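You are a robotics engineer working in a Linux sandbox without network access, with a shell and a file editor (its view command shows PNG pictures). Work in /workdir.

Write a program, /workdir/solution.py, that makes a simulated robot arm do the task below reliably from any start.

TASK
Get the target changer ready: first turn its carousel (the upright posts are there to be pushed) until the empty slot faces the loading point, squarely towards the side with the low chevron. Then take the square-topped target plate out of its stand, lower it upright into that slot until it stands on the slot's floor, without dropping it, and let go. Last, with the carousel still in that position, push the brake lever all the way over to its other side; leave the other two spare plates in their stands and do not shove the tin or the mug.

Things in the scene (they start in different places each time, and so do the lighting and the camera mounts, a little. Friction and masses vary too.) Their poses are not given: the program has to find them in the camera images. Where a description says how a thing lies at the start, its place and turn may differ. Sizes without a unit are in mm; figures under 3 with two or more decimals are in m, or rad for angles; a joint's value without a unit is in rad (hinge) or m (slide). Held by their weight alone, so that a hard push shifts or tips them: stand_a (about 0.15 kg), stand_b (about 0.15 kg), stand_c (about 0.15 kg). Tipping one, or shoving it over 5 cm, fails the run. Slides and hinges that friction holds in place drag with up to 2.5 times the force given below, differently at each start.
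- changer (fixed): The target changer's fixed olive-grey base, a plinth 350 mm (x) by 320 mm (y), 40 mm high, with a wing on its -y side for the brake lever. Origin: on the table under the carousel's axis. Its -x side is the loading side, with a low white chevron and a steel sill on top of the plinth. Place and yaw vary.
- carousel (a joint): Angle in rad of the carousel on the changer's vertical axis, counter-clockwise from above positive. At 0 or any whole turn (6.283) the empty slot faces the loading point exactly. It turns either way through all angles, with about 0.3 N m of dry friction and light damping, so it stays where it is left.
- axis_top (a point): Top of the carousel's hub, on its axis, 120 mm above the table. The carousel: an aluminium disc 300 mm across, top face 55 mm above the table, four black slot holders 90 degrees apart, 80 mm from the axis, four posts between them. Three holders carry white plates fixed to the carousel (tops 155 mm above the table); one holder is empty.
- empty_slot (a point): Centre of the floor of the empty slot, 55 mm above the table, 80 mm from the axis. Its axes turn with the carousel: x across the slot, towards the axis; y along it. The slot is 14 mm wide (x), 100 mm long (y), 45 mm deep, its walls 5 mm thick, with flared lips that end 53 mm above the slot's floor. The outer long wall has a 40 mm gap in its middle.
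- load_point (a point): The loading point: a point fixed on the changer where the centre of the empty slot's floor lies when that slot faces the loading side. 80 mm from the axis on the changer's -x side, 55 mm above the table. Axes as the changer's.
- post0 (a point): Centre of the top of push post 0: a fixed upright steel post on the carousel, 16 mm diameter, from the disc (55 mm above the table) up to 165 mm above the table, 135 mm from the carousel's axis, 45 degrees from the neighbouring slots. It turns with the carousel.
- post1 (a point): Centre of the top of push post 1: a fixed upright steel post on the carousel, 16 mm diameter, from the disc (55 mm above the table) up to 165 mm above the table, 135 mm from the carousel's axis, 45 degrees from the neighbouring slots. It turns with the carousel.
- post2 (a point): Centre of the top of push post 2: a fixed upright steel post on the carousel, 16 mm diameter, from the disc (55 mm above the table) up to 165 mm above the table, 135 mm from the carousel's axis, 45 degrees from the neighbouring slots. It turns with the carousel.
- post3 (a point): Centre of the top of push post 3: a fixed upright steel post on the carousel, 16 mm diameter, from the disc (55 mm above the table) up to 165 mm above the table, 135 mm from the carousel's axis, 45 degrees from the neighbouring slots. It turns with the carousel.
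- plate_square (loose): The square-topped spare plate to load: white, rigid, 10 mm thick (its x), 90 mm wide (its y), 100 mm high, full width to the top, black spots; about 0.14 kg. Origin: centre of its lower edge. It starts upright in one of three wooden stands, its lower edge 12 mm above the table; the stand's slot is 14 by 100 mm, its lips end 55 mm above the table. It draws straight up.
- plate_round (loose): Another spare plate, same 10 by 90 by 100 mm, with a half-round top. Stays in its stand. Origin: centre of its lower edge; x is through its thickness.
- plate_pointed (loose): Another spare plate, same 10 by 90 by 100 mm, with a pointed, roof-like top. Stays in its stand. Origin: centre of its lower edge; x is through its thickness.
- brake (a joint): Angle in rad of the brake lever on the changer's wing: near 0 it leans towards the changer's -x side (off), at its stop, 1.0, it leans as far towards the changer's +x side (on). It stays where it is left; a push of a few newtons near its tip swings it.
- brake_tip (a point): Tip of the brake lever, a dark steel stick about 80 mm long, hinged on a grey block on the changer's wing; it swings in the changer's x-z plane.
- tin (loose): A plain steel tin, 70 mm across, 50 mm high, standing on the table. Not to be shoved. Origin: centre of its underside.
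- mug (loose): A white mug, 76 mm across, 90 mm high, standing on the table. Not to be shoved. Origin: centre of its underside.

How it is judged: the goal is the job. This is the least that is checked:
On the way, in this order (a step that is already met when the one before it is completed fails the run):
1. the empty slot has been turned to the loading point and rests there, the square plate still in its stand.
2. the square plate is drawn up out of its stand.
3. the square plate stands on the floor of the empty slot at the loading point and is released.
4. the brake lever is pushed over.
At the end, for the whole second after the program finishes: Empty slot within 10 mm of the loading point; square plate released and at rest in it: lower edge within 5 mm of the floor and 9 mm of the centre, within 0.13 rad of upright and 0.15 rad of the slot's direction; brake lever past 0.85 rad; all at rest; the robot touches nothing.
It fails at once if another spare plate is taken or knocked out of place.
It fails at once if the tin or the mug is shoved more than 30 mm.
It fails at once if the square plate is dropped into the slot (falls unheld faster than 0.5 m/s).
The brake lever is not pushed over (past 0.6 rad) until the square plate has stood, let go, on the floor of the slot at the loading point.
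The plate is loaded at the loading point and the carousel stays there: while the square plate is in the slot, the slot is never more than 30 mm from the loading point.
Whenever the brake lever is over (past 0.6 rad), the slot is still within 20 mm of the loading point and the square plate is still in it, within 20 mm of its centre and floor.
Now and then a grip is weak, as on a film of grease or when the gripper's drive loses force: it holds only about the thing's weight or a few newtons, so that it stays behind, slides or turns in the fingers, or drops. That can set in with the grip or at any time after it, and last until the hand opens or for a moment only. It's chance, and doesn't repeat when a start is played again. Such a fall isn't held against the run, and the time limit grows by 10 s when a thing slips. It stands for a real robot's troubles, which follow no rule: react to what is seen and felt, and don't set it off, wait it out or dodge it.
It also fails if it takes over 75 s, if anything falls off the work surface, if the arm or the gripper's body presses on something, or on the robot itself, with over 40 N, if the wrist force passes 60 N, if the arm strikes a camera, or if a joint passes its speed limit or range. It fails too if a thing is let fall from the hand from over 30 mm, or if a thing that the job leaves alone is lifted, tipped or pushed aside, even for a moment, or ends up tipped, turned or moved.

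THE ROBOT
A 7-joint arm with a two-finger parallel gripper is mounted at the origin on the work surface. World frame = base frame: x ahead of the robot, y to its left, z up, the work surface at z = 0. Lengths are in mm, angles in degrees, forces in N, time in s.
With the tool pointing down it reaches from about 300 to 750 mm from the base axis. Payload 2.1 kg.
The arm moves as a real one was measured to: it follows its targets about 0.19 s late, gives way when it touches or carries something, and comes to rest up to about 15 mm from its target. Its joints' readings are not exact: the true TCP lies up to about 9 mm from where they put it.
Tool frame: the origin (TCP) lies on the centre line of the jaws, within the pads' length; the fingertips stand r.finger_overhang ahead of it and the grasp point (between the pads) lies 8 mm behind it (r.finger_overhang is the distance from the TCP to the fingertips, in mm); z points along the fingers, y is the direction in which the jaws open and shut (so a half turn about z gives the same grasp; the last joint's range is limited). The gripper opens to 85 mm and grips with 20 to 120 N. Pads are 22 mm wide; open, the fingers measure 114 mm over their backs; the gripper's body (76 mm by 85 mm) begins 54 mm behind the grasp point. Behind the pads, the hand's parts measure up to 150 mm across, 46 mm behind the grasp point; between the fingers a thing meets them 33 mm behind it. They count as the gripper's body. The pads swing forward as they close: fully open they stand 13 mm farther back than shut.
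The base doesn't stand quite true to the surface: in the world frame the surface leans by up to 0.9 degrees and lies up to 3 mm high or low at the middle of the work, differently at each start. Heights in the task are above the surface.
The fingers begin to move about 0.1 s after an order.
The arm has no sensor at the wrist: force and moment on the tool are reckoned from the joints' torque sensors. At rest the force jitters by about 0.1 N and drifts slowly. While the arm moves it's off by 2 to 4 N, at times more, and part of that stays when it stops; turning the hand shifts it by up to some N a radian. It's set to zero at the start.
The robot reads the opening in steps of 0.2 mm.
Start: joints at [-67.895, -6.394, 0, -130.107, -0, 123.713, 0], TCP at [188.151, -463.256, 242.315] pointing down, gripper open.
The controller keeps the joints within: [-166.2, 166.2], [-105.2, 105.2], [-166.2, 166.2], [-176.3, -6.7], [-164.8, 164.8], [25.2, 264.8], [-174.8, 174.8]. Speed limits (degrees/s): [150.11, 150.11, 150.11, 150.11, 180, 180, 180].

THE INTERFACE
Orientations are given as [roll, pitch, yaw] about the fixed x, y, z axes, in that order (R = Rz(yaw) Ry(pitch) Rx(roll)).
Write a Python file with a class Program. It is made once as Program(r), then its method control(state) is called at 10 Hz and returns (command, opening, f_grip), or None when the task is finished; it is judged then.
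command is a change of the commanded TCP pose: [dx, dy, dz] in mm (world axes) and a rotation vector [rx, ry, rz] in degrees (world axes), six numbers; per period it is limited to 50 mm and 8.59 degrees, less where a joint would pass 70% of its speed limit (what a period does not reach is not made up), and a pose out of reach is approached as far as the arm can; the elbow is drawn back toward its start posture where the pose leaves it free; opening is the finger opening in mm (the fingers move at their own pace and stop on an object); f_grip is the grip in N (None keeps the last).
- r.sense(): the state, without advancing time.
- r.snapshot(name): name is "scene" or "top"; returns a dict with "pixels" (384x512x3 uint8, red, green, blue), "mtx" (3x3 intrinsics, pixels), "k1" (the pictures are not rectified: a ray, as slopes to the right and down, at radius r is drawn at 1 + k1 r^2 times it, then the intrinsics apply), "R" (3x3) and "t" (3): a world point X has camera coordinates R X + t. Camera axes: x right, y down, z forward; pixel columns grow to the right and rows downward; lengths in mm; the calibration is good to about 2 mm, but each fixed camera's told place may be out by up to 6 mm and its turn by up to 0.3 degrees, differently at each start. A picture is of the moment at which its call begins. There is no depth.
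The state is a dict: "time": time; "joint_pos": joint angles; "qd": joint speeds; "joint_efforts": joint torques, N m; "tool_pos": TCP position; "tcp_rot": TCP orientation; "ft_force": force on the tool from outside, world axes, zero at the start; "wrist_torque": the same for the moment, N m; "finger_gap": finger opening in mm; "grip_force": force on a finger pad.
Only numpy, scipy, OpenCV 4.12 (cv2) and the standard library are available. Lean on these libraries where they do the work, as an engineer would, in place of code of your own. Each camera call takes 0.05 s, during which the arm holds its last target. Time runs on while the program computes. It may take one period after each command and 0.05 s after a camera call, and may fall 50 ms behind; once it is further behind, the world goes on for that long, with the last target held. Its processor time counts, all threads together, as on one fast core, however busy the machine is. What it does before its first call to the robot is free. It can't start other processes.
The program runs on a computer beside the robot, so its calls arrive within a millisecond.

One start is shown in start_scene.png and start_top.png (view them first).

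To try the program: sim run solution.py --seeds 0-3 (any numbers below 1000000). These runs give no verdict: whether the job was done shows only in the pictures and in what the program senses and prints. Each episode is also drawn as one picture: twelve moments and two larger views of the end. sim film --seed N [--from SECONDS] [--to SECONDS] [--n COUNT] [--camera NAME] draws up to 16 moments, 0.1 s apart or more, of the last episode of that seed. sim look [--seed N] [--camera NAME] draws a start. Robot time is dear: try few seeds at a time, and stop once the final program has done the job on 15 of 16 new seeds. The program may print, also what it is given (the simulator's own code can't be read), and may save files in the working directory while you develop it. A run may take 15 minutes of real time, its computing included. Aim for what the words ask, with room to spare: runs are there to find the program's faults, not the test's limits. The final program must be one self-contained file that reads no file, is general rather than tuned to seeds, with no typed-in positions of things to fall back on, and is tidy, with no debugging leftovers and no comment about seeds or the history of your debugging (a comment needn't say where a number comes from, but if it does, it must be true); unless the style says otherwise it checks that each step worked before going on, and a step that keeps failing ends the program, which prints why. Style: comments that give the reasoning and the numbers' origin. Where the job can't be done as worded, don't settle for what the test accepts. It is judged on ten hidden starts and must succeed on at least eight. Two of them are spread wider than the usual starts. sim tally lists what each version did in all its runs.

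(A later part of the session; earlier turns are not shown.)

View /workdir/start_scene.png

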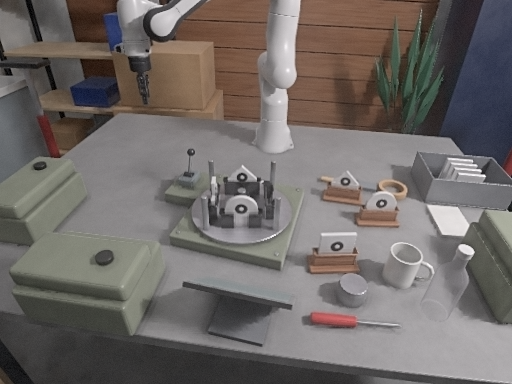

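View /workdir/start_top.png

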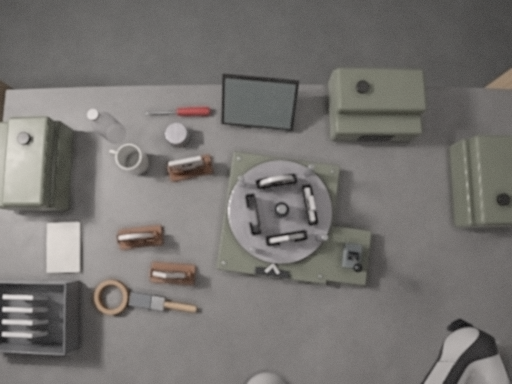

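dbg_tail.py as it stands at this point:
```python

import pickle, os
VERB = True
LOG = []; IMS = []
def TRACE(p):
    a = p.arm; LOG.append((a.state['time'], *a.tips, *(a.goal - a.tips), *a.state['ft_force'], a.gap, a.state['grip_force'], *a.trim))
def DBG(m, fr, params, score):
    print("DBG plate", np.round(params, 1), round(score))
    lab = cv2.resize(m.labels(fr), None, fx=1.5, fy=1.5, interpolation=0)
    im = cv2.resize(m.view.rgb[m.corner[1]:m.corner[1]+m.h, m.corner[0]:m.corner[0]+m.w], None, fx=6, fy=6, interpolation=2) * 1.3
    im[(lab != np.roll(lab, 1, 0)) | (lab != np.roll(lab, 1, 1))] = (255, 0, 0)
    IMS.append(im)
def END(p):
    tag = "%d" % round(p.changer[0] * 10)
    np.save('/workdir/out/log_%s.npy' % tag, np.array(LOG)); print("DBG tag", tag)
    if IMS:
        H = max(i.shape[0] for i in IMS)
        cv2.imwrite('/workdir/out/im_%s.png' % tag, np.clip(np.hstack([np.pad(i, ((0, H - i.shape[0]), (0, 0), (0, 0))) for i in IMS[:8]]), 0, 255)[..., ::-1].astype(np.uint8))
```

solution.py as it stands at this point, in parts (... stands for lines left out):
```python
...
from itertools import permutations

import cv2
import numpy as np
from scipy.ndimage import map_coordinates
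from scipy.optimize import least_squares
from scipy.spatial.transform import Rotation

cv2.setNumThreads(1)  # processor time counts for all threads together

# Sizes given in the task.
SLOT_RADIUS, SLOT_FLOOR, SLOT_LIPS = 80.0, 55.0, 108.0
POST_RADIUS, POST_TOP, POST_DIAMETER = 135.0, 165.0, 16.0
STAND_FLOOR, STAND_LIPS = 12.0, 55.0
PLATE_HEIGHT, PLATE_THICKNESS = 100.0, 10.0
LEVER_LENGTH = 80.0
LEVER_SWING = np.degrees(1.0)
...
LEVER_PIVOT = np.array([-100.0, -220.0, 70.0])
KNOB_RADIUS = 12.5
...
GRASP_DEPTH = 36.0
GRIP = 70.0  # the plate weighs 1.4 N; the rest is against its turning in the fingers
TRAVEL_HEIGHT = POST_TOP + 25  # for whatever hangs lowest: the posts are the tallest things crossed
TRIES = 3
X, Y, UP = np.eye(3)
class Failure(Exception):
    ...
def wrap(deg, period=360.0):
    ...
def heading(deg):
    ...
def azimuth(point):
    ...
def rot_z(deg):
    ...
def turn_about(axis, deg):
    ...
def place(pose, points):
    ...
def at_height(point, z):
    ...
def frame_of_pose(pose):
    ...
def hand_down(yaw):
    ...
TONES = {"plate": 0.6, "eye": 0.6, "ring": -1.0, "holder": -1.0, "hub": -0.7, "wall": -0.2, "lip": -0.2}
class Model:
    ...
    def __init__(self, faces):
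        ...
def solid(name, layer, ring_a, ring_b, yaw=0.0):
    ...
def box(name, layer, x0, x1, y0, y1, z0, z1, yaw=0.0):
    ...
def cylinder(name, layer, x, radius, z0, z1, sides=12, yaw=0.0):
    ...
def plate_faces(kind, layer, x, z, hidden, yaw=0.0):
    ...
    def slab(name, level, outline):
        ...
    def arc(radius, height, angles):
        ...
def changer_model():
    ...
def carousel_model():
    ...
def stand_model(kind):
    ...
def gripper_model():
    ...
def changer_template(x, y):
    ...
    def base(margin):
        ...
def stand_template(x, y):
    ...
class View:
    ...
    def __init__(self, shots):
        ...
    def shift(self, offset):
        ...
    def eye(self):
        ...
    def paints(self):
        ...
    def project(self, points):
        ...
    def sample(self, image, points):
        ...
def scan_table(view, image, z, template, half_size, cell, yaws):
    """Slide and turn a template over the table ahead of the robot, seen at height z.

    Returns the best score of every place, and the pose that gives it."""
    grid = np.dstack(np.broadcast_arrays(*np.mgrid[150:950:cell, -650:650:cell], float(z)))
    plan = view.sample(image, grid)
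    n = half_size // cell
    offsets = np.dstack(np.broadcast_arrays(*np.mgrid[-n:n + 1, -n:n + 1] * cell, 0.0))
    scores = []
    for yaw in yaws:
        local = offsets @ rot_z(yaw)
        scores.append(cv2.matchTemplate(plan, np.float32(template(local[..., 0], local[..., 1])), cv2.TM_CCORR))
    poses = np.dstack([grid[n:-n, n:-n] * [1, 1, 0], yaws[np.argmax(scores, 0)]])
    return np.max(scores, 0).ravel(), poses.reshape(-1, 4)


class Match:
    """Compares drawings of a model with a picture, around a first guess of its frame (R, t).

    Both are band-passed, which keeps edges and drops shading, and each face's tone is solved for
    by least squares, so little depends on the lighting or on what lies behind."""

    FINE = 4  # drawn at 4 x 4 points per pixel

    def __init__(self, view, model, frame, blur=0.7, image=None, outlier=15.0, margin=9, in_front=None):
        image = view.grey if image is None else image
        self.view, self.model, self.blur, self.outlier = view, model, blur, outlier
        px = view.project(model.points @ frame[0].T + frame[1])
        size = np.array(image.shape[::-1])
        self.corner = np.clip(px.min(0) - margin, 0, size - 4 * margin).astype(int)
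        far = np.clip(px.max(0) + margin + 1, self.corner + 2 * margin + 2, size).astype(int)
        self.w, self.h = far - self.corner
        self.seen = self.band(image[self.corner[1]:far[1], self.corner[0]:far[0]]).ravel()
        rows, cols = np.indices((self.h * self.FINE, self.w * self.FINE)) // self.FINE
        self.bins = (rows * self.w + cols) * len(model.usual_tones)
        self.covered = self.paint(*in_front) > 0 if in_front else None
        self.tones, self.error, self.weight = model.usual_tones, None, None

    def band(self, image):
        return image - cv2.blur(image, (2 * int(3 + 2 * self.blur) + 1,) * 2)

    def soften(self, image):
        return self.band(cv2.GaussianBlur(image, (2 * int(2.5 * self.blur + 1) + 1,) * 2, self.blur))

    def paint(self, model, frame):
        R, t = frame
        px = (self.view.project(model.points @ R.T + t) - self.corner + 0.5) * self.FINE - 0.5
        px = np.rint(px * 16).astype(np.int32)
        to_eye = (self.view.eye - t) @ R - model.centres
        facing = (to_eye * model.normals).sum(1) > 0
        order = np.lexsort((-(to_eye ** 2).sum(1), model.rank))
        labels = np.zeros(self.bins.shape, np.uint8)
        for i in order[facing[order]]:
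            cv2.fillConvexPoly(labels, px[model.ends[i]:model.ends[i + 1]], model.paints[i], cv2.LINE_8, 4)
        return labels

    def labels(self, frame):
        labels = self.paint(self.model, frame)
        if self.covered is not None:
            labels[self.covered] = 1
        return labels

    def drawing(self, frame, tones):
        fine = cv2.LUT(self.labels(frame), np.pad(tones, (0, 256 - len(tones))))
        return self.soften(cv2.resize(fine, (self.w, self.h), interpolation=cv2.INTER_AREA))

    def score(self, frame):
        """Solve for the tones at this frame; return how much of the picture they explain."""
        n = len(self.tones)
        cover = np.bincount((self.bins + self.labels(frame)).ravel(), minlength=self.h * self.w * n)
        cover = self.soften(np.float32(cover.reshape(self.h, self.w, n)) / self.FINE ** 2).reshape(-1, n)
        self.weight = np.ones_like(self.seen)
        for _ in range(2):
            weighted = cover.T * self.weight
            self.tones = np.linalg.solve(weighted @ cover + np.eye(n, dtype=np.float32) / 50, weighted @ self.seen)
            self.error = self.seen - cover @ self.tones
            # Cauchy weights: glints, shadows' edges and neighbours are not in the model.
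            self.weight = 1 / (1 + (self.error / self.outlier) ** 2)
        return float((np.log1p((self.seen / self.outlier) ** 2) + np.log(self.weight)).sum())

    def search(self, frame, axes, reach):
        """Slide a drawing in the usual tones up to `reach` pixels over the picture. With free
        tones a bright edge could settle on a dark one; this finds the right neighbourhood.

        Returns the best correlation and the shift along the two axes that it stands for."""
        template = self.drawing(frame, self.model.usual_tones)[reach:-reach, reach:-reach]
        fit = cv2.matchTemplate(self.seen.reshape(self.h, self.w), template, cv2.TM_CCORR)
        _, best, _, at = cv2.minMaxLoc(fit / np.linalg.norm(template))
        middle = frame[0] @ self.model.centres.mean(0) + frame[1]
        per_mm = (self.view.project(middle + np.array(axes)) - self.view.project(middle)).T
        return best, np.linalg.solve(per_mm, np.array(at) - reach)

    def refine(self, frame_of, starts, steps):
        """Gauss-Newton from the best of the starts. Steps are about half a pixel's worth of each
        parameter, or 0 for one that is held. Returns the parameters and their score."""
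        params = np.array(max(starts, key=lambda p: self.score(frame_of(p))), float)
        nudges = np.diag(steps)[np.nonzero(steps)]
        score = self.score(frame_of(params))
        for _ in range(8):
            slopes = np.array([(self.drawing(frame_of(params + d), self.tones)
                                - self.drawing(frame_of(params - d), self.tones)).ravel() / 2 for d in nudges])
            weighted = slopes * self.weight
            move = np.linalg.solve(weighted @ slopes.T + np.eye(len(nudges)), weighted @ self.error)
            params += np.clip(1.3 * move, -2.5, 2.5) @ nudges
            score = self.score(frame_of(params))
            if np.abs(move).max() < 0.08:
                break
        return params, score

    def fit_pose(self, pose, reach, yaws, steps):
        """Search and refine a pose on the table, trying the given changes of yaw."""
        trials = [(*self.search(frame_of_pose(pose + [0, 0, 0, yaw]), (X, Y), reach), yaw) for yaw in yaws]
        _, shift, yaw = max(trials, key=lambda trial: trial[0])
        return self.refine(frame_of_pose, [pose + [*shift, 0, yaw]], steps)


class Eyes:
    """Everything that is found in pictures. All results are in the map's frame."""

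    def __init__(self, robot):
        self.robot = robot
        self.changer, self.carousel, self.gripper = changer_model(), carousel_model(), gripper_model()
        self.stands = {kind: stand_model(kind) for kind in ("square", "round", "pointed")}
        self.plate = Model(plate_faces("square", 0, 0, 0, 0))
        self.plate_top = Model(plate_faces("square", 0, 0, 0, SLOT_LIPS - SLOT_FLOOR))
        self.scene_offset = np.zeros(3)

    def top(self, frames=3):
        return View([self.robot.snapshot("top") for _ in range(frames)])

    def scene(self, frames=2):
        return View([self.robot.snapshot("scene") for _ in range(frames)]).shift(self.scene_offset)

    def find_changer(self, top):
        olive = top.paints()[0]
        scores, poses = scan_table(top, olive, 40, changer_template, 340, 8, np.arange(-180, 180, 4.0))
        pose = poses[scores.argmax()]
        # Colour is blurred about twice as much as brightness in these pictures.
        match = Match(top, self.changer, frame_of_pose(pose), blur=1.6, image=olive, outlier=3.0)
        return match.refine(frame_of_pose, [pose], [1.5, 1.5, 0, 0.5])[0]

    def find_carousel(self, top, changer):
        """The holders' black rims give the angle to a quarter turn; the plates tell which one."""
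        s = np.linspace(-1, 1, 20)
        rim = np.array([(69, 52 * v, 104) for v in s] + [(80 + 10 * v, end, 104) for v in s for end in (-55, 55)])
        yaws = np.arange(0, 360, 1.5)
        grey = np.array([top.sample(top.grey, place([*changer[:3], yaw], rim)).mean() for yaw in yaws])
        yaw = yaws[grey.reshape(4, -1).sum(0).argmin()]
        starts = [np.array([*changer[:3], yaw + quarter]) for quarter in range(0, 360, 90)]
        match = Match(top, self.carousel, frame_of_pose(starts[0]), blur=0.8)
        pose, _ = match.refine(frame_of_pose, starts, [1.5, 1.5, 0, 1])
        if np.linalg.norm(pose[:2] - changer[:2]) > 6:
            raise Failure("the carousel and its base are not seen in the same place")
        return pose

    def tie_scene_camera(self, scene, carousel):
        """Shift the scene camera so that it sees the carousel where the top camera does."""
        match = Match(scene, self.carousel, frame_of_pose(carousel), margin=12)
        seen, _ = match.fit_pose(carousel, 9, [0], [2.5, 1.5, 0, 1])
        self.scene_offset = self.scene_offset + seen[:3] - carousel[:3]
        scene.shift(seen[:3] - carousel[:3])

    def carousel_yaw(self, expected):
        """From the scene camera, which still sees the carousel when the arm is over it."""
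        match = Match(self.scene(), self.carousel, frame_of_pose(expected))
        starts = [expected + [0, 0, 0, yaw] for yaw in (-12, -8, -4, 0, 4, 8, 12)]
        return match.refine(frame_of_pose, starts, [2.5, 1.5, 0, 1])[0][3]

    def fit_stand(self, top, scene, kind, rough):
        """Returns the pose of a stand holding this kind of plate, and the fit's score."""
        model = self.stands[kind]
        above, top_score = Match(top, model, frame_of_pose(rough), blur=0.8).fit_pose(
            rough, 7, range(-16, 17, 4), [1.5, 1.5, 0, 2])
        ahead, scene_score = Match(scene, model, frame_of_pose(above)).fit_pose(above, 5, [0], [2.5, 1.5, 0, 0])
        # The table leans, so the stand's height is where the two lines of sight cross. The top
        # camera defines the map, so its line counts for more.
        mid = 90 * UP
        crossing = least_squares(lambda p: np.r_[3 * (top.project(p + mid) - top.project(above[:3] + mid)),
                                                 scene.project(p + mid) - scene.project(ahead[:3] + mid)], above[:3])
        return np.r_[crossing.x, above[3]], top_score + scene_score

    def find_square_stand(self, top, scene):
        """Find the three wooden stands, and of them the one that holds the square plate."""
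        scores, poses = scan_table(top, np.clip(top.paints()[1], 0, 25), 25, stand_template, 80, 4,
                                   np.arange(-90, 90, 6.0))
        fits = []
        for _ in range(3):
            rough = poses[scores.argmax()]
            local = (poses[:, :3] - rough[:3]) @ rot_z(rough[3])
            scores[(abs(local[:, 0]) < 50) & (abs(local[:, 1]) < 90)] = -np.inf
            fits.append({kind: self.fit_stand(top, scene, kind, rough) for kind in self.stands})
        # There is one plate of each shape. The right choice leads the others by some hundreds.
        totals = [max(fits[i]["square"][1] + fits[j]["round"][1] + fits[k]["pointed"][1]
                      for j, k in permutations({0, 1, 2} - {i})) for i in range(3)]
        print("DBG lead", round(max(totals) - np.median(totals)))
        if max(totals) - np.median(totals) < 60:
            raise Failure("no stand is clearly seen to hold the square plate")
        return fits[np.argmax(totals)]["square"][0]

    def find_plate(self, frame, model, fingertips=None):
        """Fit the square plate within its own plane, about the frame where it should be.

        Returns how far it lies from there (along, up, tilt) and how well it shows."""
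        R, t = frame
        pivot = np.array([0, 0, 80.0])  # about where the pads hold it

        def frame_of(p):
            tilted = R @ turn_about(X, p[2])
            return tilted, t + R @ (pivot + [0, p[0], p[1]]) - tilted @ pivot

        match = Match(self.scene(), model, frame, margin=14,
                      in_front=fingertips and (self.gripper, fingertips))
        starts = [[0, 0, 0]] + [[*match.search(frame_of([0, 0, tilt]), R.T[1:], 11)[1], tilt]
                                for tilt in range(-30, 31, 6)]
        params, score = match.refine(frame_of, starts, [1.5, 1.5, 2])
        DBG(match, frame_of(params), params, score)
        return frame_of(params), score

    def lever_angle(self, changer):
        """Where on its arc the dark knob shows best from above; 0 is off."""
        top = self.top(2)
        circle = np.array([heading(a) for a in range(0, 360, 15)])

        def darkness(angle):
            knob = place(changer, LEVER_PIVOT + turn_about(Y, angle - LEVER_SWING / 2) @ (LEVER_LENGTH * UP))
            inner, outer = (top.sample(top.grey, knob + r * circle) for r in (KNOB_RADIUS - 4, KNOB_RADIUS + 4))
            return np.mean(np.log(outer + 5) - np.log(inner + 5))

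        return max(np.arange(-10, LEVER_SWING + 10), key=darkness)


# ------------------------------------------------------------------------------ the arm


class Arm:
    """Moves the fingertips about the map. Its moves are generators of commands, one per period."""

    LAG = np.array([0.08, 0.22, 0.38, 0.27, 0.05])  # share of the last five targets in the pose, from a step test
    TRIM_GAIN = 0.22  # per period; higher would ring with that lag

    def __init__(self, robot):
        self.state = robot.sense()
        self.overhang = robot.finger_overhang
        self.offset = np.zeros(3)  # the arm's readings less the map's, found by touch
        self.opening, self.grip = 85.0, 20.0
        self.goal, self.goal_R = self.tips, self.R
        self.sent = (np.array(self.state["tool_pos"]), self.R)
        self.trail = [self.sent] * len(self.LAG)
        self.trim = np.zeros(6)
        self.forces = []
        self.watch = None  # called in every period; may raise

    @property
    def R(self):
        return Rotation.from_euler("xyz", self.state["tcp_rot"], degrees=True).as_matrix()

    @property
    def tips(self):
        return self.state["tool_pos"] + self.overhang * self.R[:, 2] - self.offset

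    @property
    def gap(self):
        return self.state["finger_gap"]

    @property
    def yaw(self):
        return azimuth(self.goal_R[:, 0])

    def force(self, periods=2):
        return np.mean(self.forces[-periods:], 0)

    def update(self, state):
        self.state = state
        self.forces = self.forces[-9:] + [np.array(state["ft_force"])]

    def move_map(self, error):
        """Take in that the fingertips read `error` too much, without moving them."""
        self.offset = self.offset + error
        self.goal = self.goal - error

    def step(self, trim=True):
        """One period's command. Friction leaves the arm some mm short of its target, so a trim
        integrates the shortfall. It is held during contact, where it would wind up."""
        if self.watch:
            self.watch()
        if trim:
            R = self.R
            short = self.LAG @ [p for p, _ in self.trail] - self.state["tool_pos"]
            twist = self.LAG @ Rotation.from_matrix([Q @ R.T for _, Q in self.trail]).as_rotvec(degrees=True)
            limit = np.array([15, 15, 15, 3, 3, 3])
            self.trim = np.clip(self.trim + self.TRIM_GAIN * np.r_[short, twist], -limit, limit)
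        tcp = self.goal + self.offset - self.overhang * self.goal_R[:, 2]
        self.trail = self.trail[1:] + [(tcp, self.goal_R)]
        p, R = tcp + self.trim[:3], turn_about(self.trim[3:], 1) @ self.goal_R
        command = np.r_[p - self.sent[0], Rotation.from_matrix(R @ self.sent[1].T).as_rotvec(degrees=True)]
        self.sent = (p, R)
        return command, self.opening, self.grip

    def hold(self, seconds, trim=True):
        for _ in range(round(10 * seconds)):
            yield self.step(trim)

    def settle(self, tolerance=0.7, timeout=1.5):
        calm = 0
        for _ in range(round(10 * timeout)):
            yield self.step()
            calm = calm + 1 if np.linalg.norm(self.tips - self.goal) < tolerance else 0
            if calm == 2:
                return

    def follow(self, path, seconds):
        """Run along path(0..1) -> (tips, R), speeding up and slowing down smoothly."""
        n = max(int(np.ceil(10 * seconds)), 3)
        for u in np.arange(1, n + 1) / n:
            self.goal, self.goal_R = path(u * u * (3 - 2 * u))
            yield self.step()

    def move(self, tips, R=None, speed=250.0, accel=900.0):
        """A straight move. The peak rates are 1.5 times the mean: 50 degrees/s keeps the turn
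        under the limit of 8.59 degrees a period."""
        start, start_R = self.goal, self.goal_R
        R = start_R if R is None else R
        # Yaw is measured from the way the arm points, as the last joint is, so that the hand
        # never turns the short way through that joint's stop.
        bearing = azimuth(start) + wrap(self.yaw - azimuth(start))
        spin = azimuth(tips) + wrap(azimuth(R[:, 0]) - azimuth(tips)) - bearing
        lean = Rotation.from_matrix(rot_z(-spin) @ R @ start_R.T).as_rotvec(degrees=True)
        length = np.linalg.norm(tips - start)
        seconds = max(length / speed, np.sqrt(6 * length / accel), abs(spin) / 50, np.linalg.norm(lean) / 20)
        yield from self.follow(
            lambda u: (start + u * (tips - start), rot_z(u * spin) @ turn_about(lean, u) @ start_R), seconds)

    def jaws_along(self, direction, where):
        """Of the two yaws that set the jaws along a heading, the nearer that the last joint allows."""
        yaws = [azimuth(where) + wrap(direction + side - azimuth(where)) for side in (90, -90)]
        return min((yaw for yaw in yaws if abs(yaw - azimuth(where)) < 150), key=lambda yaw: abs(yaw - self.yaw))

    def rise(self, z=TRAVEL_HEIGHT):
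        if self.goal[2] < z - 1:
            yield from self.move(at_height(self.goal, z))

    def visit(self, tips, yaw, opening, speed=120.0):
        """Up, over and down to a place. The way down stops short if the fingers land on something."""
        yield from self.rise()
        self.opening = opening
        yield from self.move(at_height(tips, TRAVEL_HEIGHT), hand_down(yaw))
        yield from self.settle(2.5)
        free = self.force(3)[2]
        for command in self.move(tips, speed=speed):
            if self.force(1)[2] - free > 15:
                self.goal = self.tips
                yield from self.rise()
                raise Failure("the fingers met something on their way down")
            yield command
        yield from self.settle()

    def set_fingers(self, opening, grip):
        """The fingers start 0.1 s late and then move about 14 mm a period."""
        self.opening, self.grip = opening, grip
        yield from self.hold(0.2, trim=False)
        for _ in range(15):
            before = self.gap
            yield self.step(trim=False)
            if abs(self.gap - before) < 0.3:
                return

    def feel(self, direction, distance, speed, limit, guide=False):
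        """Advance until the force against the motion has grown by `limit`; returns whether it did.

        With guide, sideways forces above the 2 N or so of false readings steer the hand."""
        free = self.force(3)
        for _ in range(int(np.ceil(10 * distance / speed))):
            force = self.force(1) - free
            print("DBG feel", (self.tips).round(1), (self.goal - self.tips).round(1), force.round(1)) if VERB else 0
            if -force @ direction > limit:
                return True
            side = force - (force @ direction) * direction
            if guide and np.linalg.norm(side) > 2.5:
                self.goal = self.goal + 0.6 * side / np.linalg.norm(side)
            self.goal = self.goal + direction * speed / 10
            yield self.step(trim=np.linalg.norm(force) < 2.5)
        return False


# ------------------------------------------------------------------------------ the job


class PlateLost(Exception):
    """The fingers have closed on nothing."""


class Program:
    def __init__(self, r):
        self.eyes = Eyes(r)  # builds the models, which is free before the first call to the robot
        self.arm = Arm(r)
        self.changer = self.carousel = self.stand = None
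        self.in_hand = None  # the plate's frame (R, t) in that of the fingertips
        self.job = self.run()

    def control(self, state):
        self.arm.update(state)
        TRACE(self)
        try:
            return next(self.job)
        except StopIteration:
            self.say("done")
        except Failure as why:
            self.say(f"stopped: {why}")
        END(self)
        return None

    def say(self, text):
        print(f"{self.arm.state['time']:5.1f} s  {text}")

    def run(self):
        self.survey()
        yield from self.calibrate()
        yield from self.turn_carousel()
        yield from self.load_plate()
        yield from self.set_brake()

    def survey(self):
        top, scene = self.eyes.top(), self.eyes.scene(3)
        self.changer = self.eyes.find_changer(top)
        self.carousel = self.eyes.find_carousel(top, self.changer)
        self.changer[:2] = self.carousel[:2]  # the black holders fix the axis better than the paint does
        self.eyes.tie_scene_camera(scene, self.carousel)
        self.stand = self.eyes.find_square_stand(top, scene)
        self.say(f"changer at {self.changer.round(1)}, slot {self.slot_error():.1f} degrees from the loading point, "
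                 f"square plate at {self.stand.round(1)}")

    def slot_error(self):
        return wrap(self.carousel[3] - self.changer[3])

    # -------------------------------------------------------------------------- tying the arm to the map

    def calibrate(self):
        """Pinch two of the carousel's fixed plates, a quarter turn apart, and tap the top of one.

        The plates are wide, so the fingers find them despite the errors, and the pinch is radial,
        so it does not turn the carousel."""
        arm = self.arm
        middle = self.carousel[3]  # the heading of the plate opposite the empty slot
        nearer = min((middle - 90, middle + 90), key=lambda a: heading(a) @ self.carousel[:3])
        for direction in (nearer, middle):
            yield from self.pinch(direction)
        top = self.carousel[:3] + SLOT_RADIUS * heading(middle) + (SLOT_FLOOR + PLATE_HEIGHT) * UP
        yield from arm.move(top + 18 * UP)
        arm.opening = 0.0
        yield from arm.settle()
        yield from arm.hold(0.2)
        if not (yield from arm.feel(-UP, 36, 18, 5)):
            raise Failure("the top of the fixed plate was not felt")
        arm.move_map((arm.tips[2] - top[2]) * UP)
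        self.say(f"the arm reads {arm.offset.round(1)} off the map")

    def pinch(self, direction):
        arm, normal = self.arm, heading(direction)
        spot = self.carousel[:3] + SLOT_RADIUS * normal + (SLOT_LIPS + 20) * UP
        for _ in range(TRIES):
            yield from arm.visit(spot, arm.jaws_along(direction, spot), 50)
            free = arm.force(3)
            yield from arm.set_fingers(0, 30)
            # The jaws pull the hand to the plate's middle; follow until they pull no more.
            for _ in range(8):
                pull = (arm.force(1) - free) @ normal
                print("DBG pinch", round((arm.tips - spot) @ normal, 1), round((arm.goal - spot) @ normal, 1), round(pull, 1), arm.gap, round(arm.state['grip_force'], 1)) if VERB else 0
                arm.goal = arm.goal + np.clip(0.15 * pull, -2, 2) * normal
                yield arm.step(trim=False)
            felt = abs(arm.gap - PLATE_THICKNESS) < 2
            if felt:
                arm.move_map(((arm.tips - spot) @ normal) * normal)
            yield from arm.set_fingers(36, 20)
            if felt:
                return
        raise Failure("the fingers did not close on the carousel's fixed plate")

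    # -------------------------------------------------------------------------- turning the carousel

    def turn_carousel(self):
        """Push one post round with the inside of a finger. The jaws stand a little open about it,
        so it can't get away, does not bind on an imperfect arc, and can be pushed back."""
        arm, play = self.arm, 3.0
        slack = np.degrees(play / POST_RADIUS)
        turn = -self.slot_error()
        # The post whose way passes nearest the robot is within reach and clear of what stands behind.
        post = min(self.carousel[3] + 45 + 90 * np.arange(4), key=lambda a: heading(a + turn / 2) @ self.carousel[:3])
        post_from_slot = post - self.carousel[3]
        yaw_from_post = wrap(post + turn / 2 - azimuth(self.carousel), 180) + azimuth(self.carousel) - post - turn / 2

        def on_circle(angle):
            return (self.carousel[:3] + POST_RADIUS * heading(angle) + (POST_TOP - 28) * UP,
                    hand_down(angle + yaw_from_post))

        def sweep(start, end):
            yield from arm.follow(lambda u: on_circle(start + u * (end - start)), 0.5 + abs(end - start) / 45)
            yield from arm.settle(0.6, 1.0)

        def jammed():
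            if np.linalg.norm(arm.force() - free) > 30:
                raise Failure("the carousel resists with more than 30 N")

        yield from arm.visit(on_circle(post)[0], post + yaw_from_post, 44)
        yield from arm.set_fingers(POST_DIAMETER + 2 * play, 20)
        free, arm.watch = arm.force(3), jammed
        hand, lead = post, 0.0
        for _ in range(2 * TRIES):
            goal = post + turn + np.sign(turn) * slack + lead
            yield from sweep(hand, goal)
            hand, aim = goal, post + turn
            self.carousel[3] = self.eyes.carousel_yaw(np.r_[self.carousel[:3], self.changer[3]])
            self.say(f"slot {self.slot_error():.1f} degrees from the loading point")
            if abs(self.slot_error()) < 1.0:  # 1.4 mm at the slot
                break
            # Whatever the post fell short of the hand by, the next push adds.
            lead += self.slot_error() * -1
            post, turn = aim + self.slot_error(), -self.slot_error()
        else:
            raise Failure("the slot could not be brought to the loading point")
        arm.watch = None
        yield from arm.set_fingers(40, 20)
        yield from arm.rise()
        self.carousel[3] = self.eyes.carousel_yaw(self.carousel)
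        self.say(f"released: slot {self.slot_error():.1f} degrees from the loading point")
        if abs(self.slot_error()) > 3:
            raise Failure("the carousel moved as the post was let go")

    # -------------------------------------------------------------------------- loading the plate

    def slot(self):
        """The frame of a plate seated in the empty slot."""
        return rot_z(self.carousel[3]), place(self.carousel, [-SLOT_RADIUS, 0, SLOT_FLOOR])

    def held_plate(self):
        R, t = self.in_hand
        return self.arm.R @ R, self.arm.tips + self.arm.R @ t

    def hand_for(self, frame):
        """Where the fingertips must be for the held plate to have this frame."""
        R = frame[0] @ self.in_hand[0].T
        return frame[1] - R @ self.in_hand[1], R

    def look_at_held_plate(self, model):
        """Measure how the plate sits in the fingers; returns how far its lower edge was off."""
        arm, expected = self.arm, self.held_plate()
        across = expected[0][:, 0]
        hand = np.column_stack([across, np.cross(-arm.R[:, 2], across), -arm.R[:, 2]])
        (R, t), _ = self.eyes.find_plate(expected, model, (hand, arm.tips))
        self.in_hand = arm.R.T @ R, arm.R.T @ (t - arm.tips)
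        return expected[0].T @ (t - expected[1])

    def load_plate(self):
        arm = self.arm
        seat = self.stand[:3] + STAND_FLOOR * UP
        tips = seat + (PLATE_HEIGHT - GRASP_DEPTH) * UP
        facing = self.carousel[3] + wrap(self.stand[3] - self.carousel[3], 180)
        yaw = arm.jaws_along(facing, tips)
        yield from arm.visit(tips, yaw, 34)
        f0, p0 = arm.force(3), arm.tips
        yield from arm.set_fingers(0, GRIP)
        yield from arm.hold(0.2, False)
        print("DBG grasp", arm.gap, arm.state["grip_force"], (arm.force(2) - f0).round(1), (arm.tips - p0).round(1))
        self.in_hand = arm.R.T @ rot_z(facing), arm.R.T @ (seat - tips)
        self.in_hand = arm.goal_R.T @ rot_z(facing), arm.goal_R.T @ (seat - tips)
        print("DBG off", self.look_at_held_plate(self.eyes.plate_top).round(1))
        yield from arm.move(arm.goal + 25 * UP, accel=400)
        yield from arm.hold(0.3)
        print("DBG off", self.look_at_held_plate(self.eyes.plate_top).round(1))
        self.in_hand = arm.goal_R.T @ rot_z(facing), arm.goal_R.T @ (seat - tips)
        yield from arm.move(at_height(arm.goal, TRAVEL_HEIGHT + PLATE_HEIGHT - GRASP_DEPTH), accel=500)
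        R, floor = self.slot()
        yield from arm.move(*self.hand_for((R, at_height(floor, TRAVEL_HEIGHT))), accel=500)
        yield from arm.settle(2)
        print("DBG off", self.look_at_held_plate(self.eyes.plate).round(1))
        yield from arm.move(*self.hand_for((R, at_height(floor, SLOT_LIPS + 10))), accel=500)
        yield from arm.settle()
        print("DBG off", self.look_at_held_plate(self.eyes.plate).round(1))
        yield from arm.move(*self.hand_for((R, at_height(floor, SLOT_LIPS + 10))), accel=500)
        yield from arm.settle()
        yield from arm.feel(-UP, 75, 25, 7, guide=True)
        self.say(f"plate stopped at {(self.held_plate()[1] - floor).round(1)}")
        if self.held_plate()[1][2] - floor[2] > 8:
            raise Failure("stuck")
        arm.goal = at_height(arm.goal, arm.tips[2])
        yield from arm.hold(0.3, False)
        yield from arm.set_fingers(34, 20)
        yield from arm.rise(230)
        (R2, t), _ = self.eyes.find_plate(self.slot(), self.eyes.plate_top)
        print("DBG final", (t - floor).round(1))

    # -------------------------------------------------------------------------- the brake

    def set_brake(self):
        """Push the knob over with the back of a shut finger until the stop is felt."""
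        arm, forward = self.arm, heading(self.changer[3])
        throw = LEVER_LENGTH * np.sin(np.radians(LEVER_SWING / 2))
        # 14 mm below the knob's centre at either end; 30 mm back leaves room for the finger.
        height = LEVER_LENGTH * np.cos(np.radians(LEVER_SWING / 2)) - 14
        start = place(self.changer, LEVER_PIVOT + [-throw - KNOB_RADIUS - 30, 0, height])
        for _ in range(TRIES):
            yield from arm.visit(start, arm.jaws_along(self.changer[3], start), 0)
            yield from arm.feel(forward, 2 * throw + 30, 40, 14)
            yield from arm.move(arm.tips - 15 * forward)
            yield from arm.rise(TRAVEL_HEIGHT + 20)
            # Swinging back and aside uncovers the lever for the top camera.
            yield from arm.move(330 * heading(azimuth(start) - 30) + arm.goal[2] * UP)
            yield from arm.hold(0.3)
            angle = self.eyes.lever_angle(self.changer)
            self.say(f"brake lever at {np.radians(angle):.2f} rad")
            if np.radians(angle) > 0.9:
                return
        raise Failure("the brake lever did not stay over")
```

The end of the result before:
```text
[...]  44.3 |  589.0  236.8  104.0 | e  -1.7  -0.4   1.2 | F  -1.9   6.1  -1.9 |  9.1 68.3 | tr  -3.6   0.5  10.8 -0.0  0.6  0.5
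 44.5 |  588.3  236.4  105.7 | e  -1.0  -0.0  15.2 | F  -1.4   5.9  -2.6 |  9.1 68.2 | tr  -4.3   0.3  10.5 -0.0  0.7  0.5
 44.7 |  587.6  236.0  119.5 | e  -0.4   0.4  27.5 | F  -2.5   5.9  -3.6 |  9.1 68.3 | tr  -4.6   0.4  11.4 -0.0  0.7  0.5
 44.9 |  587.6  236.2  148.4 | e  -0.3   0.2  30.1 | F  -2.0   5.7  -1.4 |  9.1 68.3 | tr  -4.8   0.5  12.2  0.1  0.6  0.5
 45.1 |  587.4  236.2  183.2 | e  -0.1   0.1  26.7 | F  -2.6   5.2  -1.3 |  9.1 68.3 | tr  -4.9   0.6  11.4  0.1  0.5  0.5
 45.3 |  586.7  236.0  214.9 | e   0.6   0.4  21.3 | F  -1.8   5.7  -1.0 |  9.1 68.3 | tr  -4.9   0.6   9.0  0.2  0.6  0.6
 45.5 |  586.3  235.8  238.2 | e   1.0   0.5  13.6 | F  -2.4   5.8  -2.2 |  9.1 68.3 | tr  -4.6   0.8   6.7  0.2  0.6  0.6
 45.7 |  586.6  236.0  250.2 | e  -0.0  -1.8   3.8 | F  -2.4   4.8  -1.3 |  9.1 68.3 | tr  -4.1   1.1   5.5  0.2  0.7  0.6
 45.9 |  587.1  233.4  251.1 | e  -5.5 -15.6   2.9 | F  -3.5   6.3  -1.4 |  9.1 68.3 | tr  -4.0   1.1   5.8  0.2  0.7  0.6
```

```bash
cd /workdir; python3 - <<'E'
s=open('solution.py').read()
# ---- eyes
a=s.index("    def scene(self, frames=2)"); b=s.index("    def find_changer")
s=s[:a]+'''    def scene(self, frames=1):
        return View([self.robot.snapshot("scene") for _ in range(frames)]).shift(self.scene_offset)

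'''+s[b:]
a=s.index("    def find_plate"); b=s.index("    def lever_angle")
s=s[:a]+'''    def find_plate(self, frame, model, fingertips=None):
        """Fit the square plate within its own plane, about the frame where it should be.

        Returns its frame, or None if it is not there."""
        R, t = frame
        pivot = np.array([0, 0, 80.0])  # about where the pads hold it

        def frame_of(p):
            tilted = R @ turn_about(X, p[2])
            return tilted, t + R @ (pivot + [0, p[0], p[1]]) - tilted @ pivot

        scene = self.scene()
        match = Match(scene, model, frame, margin=16, in_front=fingertips and (self.gripper, fingertips))
        starts = [[0, 0, 0]] + [[*match.search(frame_of([0, 0, tilt]), R.T[1:], 13)[1], tilt]
                                for tilt in range(-30, 31, 6)]
        params, score = match.refine(frame_of, starts, [1.5, 1.5, 2])
        # The lower half of the black ring, which the finger leaves bare, must show against the white.
        R, t = frame_of(params)
        face = 5 * np.sign((scene.eye - t) @ R[:, 0])
        ring, white = (np.median(scene.sample(scene.grey, np.array(
            [(face, *(radius * heading(a)[:2] + [0, 63])) for a in angles]) @ R.T + t))
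            for radius, angles in ((11.5, range(190, 351, 20)), (27, (165, 180, 190, 350, 0, 15))))
        DBG(match, frame_of(params), np.r_[params, 100 * ring / white], score)
        return (R, t) if ring < 0.65 * white else None

'''+s[b:]
# ---- arm
a=s.index("    def step(self, trim=True)"); b=s.index("        tcp = self.goal + self.offset")
s=s[:a]+'''    def step(self, trim=True):
        """One period's command. Friction leaves the arm some mm short of its target, so a trim
        integrates the shortfall. It is held during contact, where it would wind up, and fades at
        speed, where the shortfall is inertia's."""
        if self.watch:
            self.watch()
        if trim:
            R = self.R
            short = self.LAG @ [p for p, _ in self.trail] - self.state["tool_pos"]
            twist = self.LAG @ Rotation.from_matrix([Q @ R.T for _, Q in self.trail]).as_rotvec(degrees=True)
            speed = np.linalg.norm(self.trail[-1][0] - self.trail[0][0]) / 0.4
            limit = np.array([15, 15, 15, 3, 3, 3])
            self.trim += self.TRIM_GAIN / (1 + (speed / 150) ** 2) * np.r_[short, twist]
            self.trim = np.clip(self.trim, -limit, limit)
'''+s[b:]
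s=s.replace("TRIM_GAIN = 0.22","TRIM_GAIN = 0.25")
a=s.index("    def settle"); b=s.index("# ------------------------------------------------------------------------------ the job")
s=s[:a]+'''    def settle(self, tolerance, timeout=1.0, axes=(X, Y, UP)):
        for _ in range(round(10 * timeout)):
            if np.linalg.norm(np.array(axes) @ (self.tips - self.goal)) < tolerance:
                return
            yield self.step()

    def relax(self):
        """Stop pressing: make the present place the target."""
        self.goal = self.tips
        self.trim[:3] = 0
        self.trail = [(np.array(self.state["tool_pos"]), self.goal_R)] * len(self.LAG)

    def move(self, tips, R=None, speed=280.0, accel=1200.0):
        """A smooth straight move. Its peak rates are 1.5 times the mean, so 54 degrees/s keeps the
        turn under the limit of 8.59 degrees a period."""
        start, start_R = self.goal, self.goal_R
        R = start_R if R is None else R
        # Yaw is measured from the way the arm points, as the last joint is, so that the hand
        # never turns the short way through that joint's stop.
        bearing = azimuth(start) + wrap(self.yaw - azimuth(start))
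        spin = azimuth(tips) + wrap(azimuth(R[:, 0]) - azimuth(tips)) - bearing
        lean = Rotation.from_matrix(rot_z(-spin) @ R @ start_R.T).as_rotvec(degrees=True)
        length = np.linalg.norm(tips - start)
        seconds = max(length / speed, np.sqrt(6 * length / accel), abs(spin) / 54, np.linalg.norm(lean) / 20, 0.1)
        n = int(np.ceil(10 * seconds))
        for u in np.arange(1, n + 1) / n:
            u = u * u * (3 - 2 * u)
            self.goal, self.goal_R = start + u * (tips - start), rot_z(u * spin) @ turn_about(lean, u) @ start_R
            yield self.step()

    def jaws_along(self, direction, where):
        """Of the two yaws that set the jaws along a heading, the nearer that the last joint allows."""
        yaws = [azimuth(where) + wrap(direction + side - azimuth(where)) for side in (90, -90)]
        return min((yaw for yaw in yaws if abs(yaw - azimuth(where)) < 150), key=lambda yaw: abs(yaw - self.yaw))

    def rise(self, z=TRAVEL_HEIGHT):
        if self.goal[2] < z - 1:
            yield from self.move(at_height(self.goal, z))

    def visit(self, tips, yaw, opening, run_in=0.0):
        """Up, over and down to a place. The last run_in mm are slow: while the joints keep sliding
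        the trim converges, whereas at rest they stick."""
        yield from self.rise()
        self.opening = opening
        yield from self.move(at_height(tips, TRAVEL_HEIGHT), hand_down(yaw))
        yield from self.settle(10, 0.4)
        free = self.force(3)[2]

        def descent():
            yield from self.move(tips + run_in * UP, accel=700)
            for z in np.arange(run_in - 4, -1, -4):
                self.goal = tips + z * UP
                yield self.step()
            yield from self.hold(0.2)

        for command in descent():
            yield command
            if self.force(1)[2] - free > 12:
                self.relax()
                yield from self.rise()
                raise Failure("the fingers met something on their way down")

    def set_fingers(self, opening, grip):
        """The fingers start 0.1 s late and then move about 14 mm a period."""
        self.opening, self.grip = opening, grip
        yield self.step(trim=False)
        for _ in range(15):
            before = self.gap
            yield self.step(trim=False)
            if abs(self.gap - before) < 0.5 or abs(self.gap - opening) < 1:
                return

    def feel(self, direction, distance, speed, limit, free=None, guide=False):
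        """Advance until the force against the motion has grown by `limit`; returns whether it did.

        With guide, sideways forces above the 2.5 N or so of false readings steer the hand."""
        free = self.force(3) if free is None else free
        for _ in range(int(np.ceil(10 * distance / speed))):
            force = self.force(1) - free
            if -force @ direction > limit:
                return True
            side = force - (force @ direction) * direction
            if guide and np.linalg.norm(side) > 2.5:
                self.goal = self.goal + 1.0 * side / np.linalg.norm(side)
            self.goal = self.goal + direction * speed / 10
            yield self.step(trim=np.linalg.norm(force) < 3)
        return False


'''+s[b:]
a=s.index("        yield from arm.move(top + 18 * UP)"); b=s.index("    # -------------------------------------------------------------------------- the brake")
s=s[:a]+'''        yield from arm.move(top + 20 * UP)
        yield from arm.hold(0.2)
        arm.opening = 0.0
        yield from arm.hold(0.4)
        if not (yield from arm.feel(-UP, 48, 28, 4)):
            raise Failure("the top of the fixed plate was not felt")
        arm.move_map((arm.tips[2] - top[2]) * UP)
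        self.say(f"the arm reads {arm.offset.round(1)} off the map")

    def pinch(self, direction):
        """The arm is soft, about 0.5 N/mm, so the closing jaws pull it to the plate's middle."""
        arm, normal = self.arm, heading(direction)
        spot = self.carousel[:3] + SLOT_RADIUS * normal + (SLOT_LIPS + 20) * UP
        for _ in range(TRIES):
            yield from arm.visit(spot, arm.jaws_along(direction, spot), 72)
            yield from arm.set_fingers(0, 30)
            yield from arm.hold(0.1, trim=False)
            felt = abs(arm.gap - PLATE_THICKNESS) < 2 and arm.state["grip_force"] > 15
            if felt:
                arm.move_map(((arm.tips - spot) @ normal) * normal)
                arm.goal = spot
            yield from arm.set_fingers(40, 20)
            if felt:
                return
        raise Failure("the fingers did not close on the carousel's fixed plate")

    # -------------------------------------------------------------------------- turning the carousel

    def turn_carousel(self):
        """Push one post round with the inside of a finger. The jaws stand a little open about it,
        so it can't get away, does not bind on an imperfect arc, and can be pushed back."""
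        arm, play = self.arm, 2.5
        half_way = -self.slot_error() / 2
        # The post whose way passes nearest the robot is within reach and clear of what stands behind.
        post = min(self.carousel[3] + 45 + 90 * np.arange(4), key=lambda a: heading(a + half_way) @ self.carousel[:3])
        tips = self.post_grip(post)
        # Of the hand's two yaws, the one that has the last joint near its middle half way round.
        yaw = azimuth(self.carousel) + wrap(post + half_way - azimuth(self.carousel), 180) - half_way
        yield from arm.visit(tips, yaw, 50, run_in=16)
        yield from arm.settle(4)
        yield from arm.set_fingers(POST_DIAMETER + 2 * play, 20)
        pushed = 0.0  # the side of its play that the post was left on
        for _ in range(TRIES + 1):
            way = -np.sign(self.slot_error())
            yield from self.sweep(-self.slot_error() + (way - pushed) * np.degrees(play / POST_RADIUS),
                                  None if pushed else post)
            pushed = way
            self.carousel[3] = self.eyes.carousel_yaw(np.r_[self.carousel[:3], self.changer[3]])
            self.say(f"slot {self.slot_error():.1f} degrees from the loading point")
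            if abs(self.slot_error()) < 1.5:  # 2 mm at the slot
                break
        else:
            raise Failure("the slot could not be brought to the loading point")
        yield from arm.set_fingers(44, 20)
        yield from arm.rise()
        self.check_carousel()

    def post_grip(self, angle):
        return self.carousel[:3] + POST_RADIUS * heading(angle) + (POST_TOP - 28) * UP

    def sweep(self, turn, start=None):
        """Take the hand round the axis by `turn`, from the angle `start` or from where it is.

        Under load the soft arm trails its target by up to 25 mm, so the target is led by the
        hand's measured angle: ever slower as that nears the end, and dropped once it is there."""
        arm, way = self.arm, np.sign(turn)

        def hand_angle():
            return azimuth(arm.tips - self.carousel[:3])

        hand = hand_angle() if start is None else start + wrap(hand_angle() - start)
        end = (hand if start is None else start) + turn
        twist = wrap(arm.yaw - azimuth(arm.goal - self.carousel[:3]))
        target, rate, free = hand, 0.0, arm.force(3)
        while way * (end - hand) > 0.25:
            if np.linalg.norm(arm.force() - free) > 25 or way * (target - hand) > 30:
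                arm.relax()
                raise Failure("the carousel does not turn")
            rate = min(rate + 12, np.clip(1.9 * way * (end - hand), 6, 60))
            target += way * rate / 10
            arm.goal, arm.goal_R = self.post_grip(target), hand_down(hand + way * 0.2 * rate + twist)
            # The trim is to hold the radius and the height only; the lead does the pushing.
            along = heading(hand + 90)
            arm.trim[:3] -= (arm.trim[:3] @ along) * along
            yield arm.step()
            hand += wrap(hand_angle() - hand)
        arm.relax()
        yield from arm.hold(0.3, trim=False)

    def check_carousel(self):
        self.carousel[3] = self.eyes.carousel_yaw(self.carousel)
        self.say(f"DBG check: slot {self.slot_error():.1f} degrees from the loading point")
        return abs(self.slot_error()) < 3

    def bring_slot_round(self):
        for _ in range(TRIES):
            if abs(self.slot_error()) < 3:
                return
            yield from self.turn_carousel()
        if abs(self.slot_error()) >= 3:
            raise Failure("the slot does not stay at the loading point")

    # -------------------------------------------------------------------------- loading the plate

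    def slot(self, z=SLOT_FLOOR):
        """The frame of a plate standing in the empty slot, or above it at height z."""
        return rot_z(self.carousel[3]), place(self.carousel, [-SLOT_RADIUS, 0, z])

    def seat(self):
        """The frame of the plate in its stand, facing the way that is nearer to the slot's."""
        return (rot_z(self.carousel[3] + wrap(self.stand[3] - self.carousel[3], 180)),
                self.stand[:3] + STAND_FLOOR * UP)

    def held_plate(self):
        R, t = self.in_hand
        return self.arm.R @ R, self.arm.tips + self.arm.R @ t

    def hand_for(self, frame):
        """Where the fingertips must be for the held plate to have this frame."""
        R = frame[0] @ self.in_hand[0].T
        return frame[1] - R @ self.in_hand[1], R

    def see_held_plate(self, model):
        arm, expected = self.arm, self.held_plate()
        across = expected[0][:, 0]
        hand = np.column_stack([across, np.cross(-arm.R[:, 2], across), -arm.R[:, 2]])
        return self.eyes.find_plate(expected, model, (hand, arm.tips))

    def stands_at(self, seen, frame, along=7.0):
        """Whether a plate that was seen has this frame. Its ends have 5 mm of play in a slot."""
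        if seen is None:
            return False
        _, dy, dz = frame[0].T @ (seen[1] - frame[1])
        tilt = np.degrees(np.arccos(min(seen[0][:, 2] @ frame[0][:, 2], 1.0)))
        return abs(dy) < along and abs(dz) < 7 and tilt < 5

    def mind_plate(self):
        if self.arm.gap < PLATE_THICKNESS / 2:
            raise PlateLost

    def load_plate(self):
        arm = self.arm
        for _ in range(TRIES):
            try:
                yield from self.draw_plate()
                yield from self.carry_plate()
                yield from self.insert_plate()
            except PlateLost:
                self.say("the plate has slipped out of the fingers")
                arm.relax()
            arm.watch = None
            yield from arm.set_fingers(36, 20)
            yield from arm.rise(TRAVEL_HEIGHT + 10)
            yield from arm.hold(0.1)
            self.check_carousel()
            if self.stands_at(self.eyes.find_plate(self.slot(), self.eyes.plate_top), self.slot()):
                self.say("the plate stands in the slot")
                return
            yield from self.look_for_plate()
        raise Failure("the plate keeps slipping")

    def look_for_plate(self):
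        """Clear the top camera's view of the stands and see whether the plate is still in its own."""
        yield from self.arm.move(self.slot(TRAVEL_HEIGHT + 40)[1])
        yield from self.arm.hold(0.3)
        self.stand, _ = self.eyes.fit_stand(self.eyes.top(), self.eyes.scene(2), "square", self.stand * [1, 1, 0, 1])
        if not self.stands_at(self.eyes.find_plate(self.seat(), self.eyes.plate_top), self.seat(), along=12):
            raise Failure("the plate is neither in the slot nor in its stand; "
                          "lying down it is wider than the jaws open")

    def draw_plate(self):
        """Grip the plate and draw it half way up, where it can still only slide back. If it is
        not seen to come along, or the grip reads weak, set it down and grip afresh."""
        arm = self.arm
        R, seat = self.seat()
        tips = seat + (PLATE_HEIGHT - GRASP_DEPTH) * UP
        yield from arm.visit(tips, arm.jaws_along(azimuth(R[:, 0]), tips), 36, run_in=44)
        for _ in range(TRIES):
            yield from arm.settle(1.2, 1.0, [R[:, 0]])
            f0, p0 = arm.force(3), arm.tips
            yield from arm.set_fingers(0, GRIP)
            print("DBG grasp", arm.gap, round(arm.state["grip_force"]), (arm.force(1) - f0).round(1), (p0 - tips).round(1), (arm.tips - p0).round(1))
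            if abs(arm.gap - PLATE_THICKNESS) > 3:
                raise PlateLost
            # The jaws centre the plate across; the rest of its place in them is measured later.
            self.in_hand = arm.goal_R.T @ R, arm.goal_R.T @ (seat - at_height(tips, arm.tips[2]))
            before, start = self.see_held_plate(self.eyes.plate_top), arm.tips
            if self.grip_is_firm():
                yield from arm.move(arm.goal + 26 * UP, accel=600)
                yield from arm.hold(0.2)
                lifted = before and (before[0], before[1] + arm.tips - start)
                if lifted and self.stands_at(self.see_held_plate(self.eyes.plate_top), lifted) and self.grip_is_firm():
                    arm.watch = self.mind_plate
                    return
                yield from arm.feel(-UP, 32, 40, 5)
            self.say("the grip is weak: gripping again")
            yield from arm.set_fingers(36, 20)
            yield from arm.move(tips)
            yield from arm.hold(0.3)
        raise Failure("the plate does not come up with the fingers")

    def grip_is_firm(self):
        return self.arm.state["grip_force"] > GRIP / 2

    def carry_plate(self):
        """Gently, as a plate that is weakly held slides at every jolt."""
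        arm = self.arm
        clear = TRAVEL_HEIGHT + PLATE_HEIGHT - GRASP_DEPTH
        reach = np.linalg.norm(arm.goal[:2])
        if reach > 700:  # the arm can't rise that high so far out; clear the stands, then draw in
            yield from arm.move(arm.goal + PLATE_HEIGHT * UP, accel=700)
        yield from arm.move(at_height(arm.goal * min(1, 700 / reach), clear), accel=700)
        yield from arm.move(*self.hand_for(self.slot(TRAVEL_HEIGHT)), accel=700)
        yield from arm.settle(8, 0.4)

    def insert_plate(self):
        """Measure how the plate sits in the fingers, then lower it by feel."""
        arm = self.arm
        across, hover = self.slot()[0][:, 0], SLOT_LIPS + 42
        for aside in (0, 0, 4, -4):  # should the lips stop it twice, try to either side
            yield from arm.move(*self.hand_for(self.slot(hover)), accel=700)
            yield from arm.hold(0.1)
            seen = self.see_held_plate(self.eyes.plate)
            if seen is None:
                raise Failure("the plate is not seen in the fingers")
            self.in_hand = arm.R.T @ seen[0], arm.R.T @ (seen[1] - arm.tips)
            tips, R = self.hand_for(self.slot(hover))
            yield from arm.move(at_height(tips + aside * across, min(tips[2], arm.goal[2] + 30)), R, accel=700)
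            free = arm.force(4)
            # The flared lips need a firm push to steer the soft arm; the floor needs only a touch.
            height = arm.goal[2] - self.hand_for(self.slot())[0][2]
            if not (yield from arm.feel(-UP, height - 22, 36, 13, free, guide=True)):
                yield from arm.feel(-UP, 22 + 16, 30, 5, guide=True)
            arm.goal = at_height(arm.goal, arm.tips[2] - 2)
            yield from arm.hold(0.1, trim=False)
            self.say(f"DBG plate stopped at {(self.held_plate()[1] - self.slot()[1]).round(1)}")
            if self.stands_at(self.see_held_plate(self.eyes.plate_top), self.slot()):
                return
            self.say("the plate is not seated: trying again")
            yield from arm.move(arm.goal + (hover - self.held_plate()[1][2]) * UP, accel=700)
        raise Failure("the plate does not go into the slot")

'''+s[b:]
s=s.replace("""        yield from self.turn_carousel()
        yield from self.load_plate()
""","""        yield from self.bring_slot_round()
        yield from self.load_plate()
        yield from self.bring_slot_round()  # only if loading has turned the carousel
""")
s=s.replace("start), 0)\n            yield from arm.feel(forward, 2 * throw + 30, 40, 14)\n            yield from arm.move(arm.tips - 15 * forward)","start), 0, run_in=16)\n            yield from arm.feel(forward, 2 * throw + 70, 55, 10)\n            arm.relax()\n            yield from arm.move(arm.tips - 15 * forward)")
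s=s.replace("cv2.setNumThreads(1) ","np.set_printoptions(suppress=True)\ncv2.setNumThreads(1) ")
open('solution.py','w').write(s)
s=open('dbg_tail.py').read()
s=s.replace("def END(p):\n",'''def END(p):
    try:
        top = p.eyes.top(); c = p.eyes.find_carousel(top, p.changer)
        print("DBG top slot err", round(wrap(c[3] - p.changer[3]), 1))
        M = Model(box("base", 0, -30, 30, -64, 64, 0, 11) + box("wall", 1, -11.5, 11.5, -55, 55, 11, 47) + box("lip", 2, -12.5, 12.5, -55, 55, 47, 55) + box("gap", 3, -8, 8, -51, 51, 54, 55))
        q, _ = Match(top, M, frame_of_pose(p.stand), blur=1.6, image=top.paints()[1], outlier=8).refine(frame_of_pose, [p.stand], [1.5, 1.5, 0, 2])
        print("DBG stand moved", (q - p.stand).round(1))
    except Failure as e: print("DBG", e)
''')
open('dbg_tail.py','w').write(s)
E
cat solution.py dbg_tail.py > dev.py; sim run dev.py --seeds 2-3
```

```text
seed 2: ran (45.04 s, 0.84 s of it while the program computed)
  peaks (forces smoothed over 0.04 s; joint_speed as a share of its limit): {'wrist_N': 16.35, 'joint_speed': 0.53}
  printed:
    DBG lead 523
      0.0 s  changer at [ 539.6 -222.9    0.   -11.5], slot -151.8 degrees from the loading point, square plate at [552.7 229.    9.6  -6.1]
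     11.6 s  the arm reads [-7.2 -8.5 -4.7] off the map
     18.4 s  slot 2.7 degrees from the loading point
     20.2 s  slot -1.4 degrees from the loading point
     21.2 s  DBG check: slot -1.6 degrees from the loading point
    DBG grasp 8.901 73 [ 0.7 -0.8  1.5] [-0.1 -1.7  0.4] [ 0.6 -0.1 -2.1]
    DBG plate [-3.7  1.6  1.1 23.7] 171
    DBG plate [-3.4  0.6  1.3 24.9] 244
    DBG plate [ 4.9 -6.2  1.6 18.7] 522
     34.6 s  DBG plate stopped at [ 0.8 -1.8 -0.5]
    DBG plate [-0.9  1.3 -0.8 16.4] 234
     35.8 s  DBG check: slot -1.7 degrees from the loading point
    DBG plate [-3.6 -1.3  1.3 16.3] 376
     35.8 s  the plate stands in the slot
     43.3 s  brake lever at 0.98 rad
     43.3 s  done
    DBG top slot err -1.4
    DBG stand moved [-2.5  4.8  0.   0.2]
    DBG tag 5396
seed 3: ran (34.78 s, 0.88 s of it while the program computed)
  peaks (forces smoothed over 0.04 s; joint_speed as a share of its limit): {'wrist_N': 15.32, 'joint_speed': 0.43}
  printed:
    DBG lead 479
      0.0 s  changer at [ 523.3 -192.3    0.     1.2], slot -78.3 degrees from the loading point, square plate at [488.6 361.4   1.3  23.4]
     11.6 s  the arm reads [-1.4 -3.5 -5.1] off the map
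     17.1 s  slot 3.2 degrees from the loading point
     18.8 s  slot -1.4 degrees from the loading point
     19.8 s  DBG check: slot -1.4 degrees from the loading point
    DBG grasp 9.108 70 [-1.2 -1.   3.7] [-0.1 -1.5  0.3] [ 0.6  1.3 -1.5]
    DBG plate [-17.4   8.5  14.2  30.7] 58
    DBG plate [-18.1   6.5  20.   24.2] 58
     26.7 s  the grip is weak: gripping again
    DBG grasp 9.108 71 [-0.4 -0.9 -1.8] [-0.9 -0.4 -2.7] [1.7 1.2 0.5]
    DBG plate [-15.9   7.7   8.1  25.1] 64
    DBG plate [-21.    5.2  23.9  31.6] 51
     29.6 s  the grip is weak: gripping again
    DBG grasp 9.108 70 [-0.3  0.  -2. ] [-0.6 -0.2 -2.9] [1.6 1.2 0.6]
    DBG plate [-14.1   7.3   0.7  22.7] 87
    DBG plate [-22.2   5.5  23.9  33.3] 67
     32.5 s  the grip is weak: gripping again
     33.3 s  stopped: the plate does not come up with the fingers
    DBG top slot err -1.5
    DBG stand moved [-3.5  2.3  0.  -2.2]
    DBG tag 5233
seed 2 drawn, picture: /workdir/pics/film_16_2.png
seed 3 drawn, picture: /workdir/pics/film_16_3.png
2 run
```

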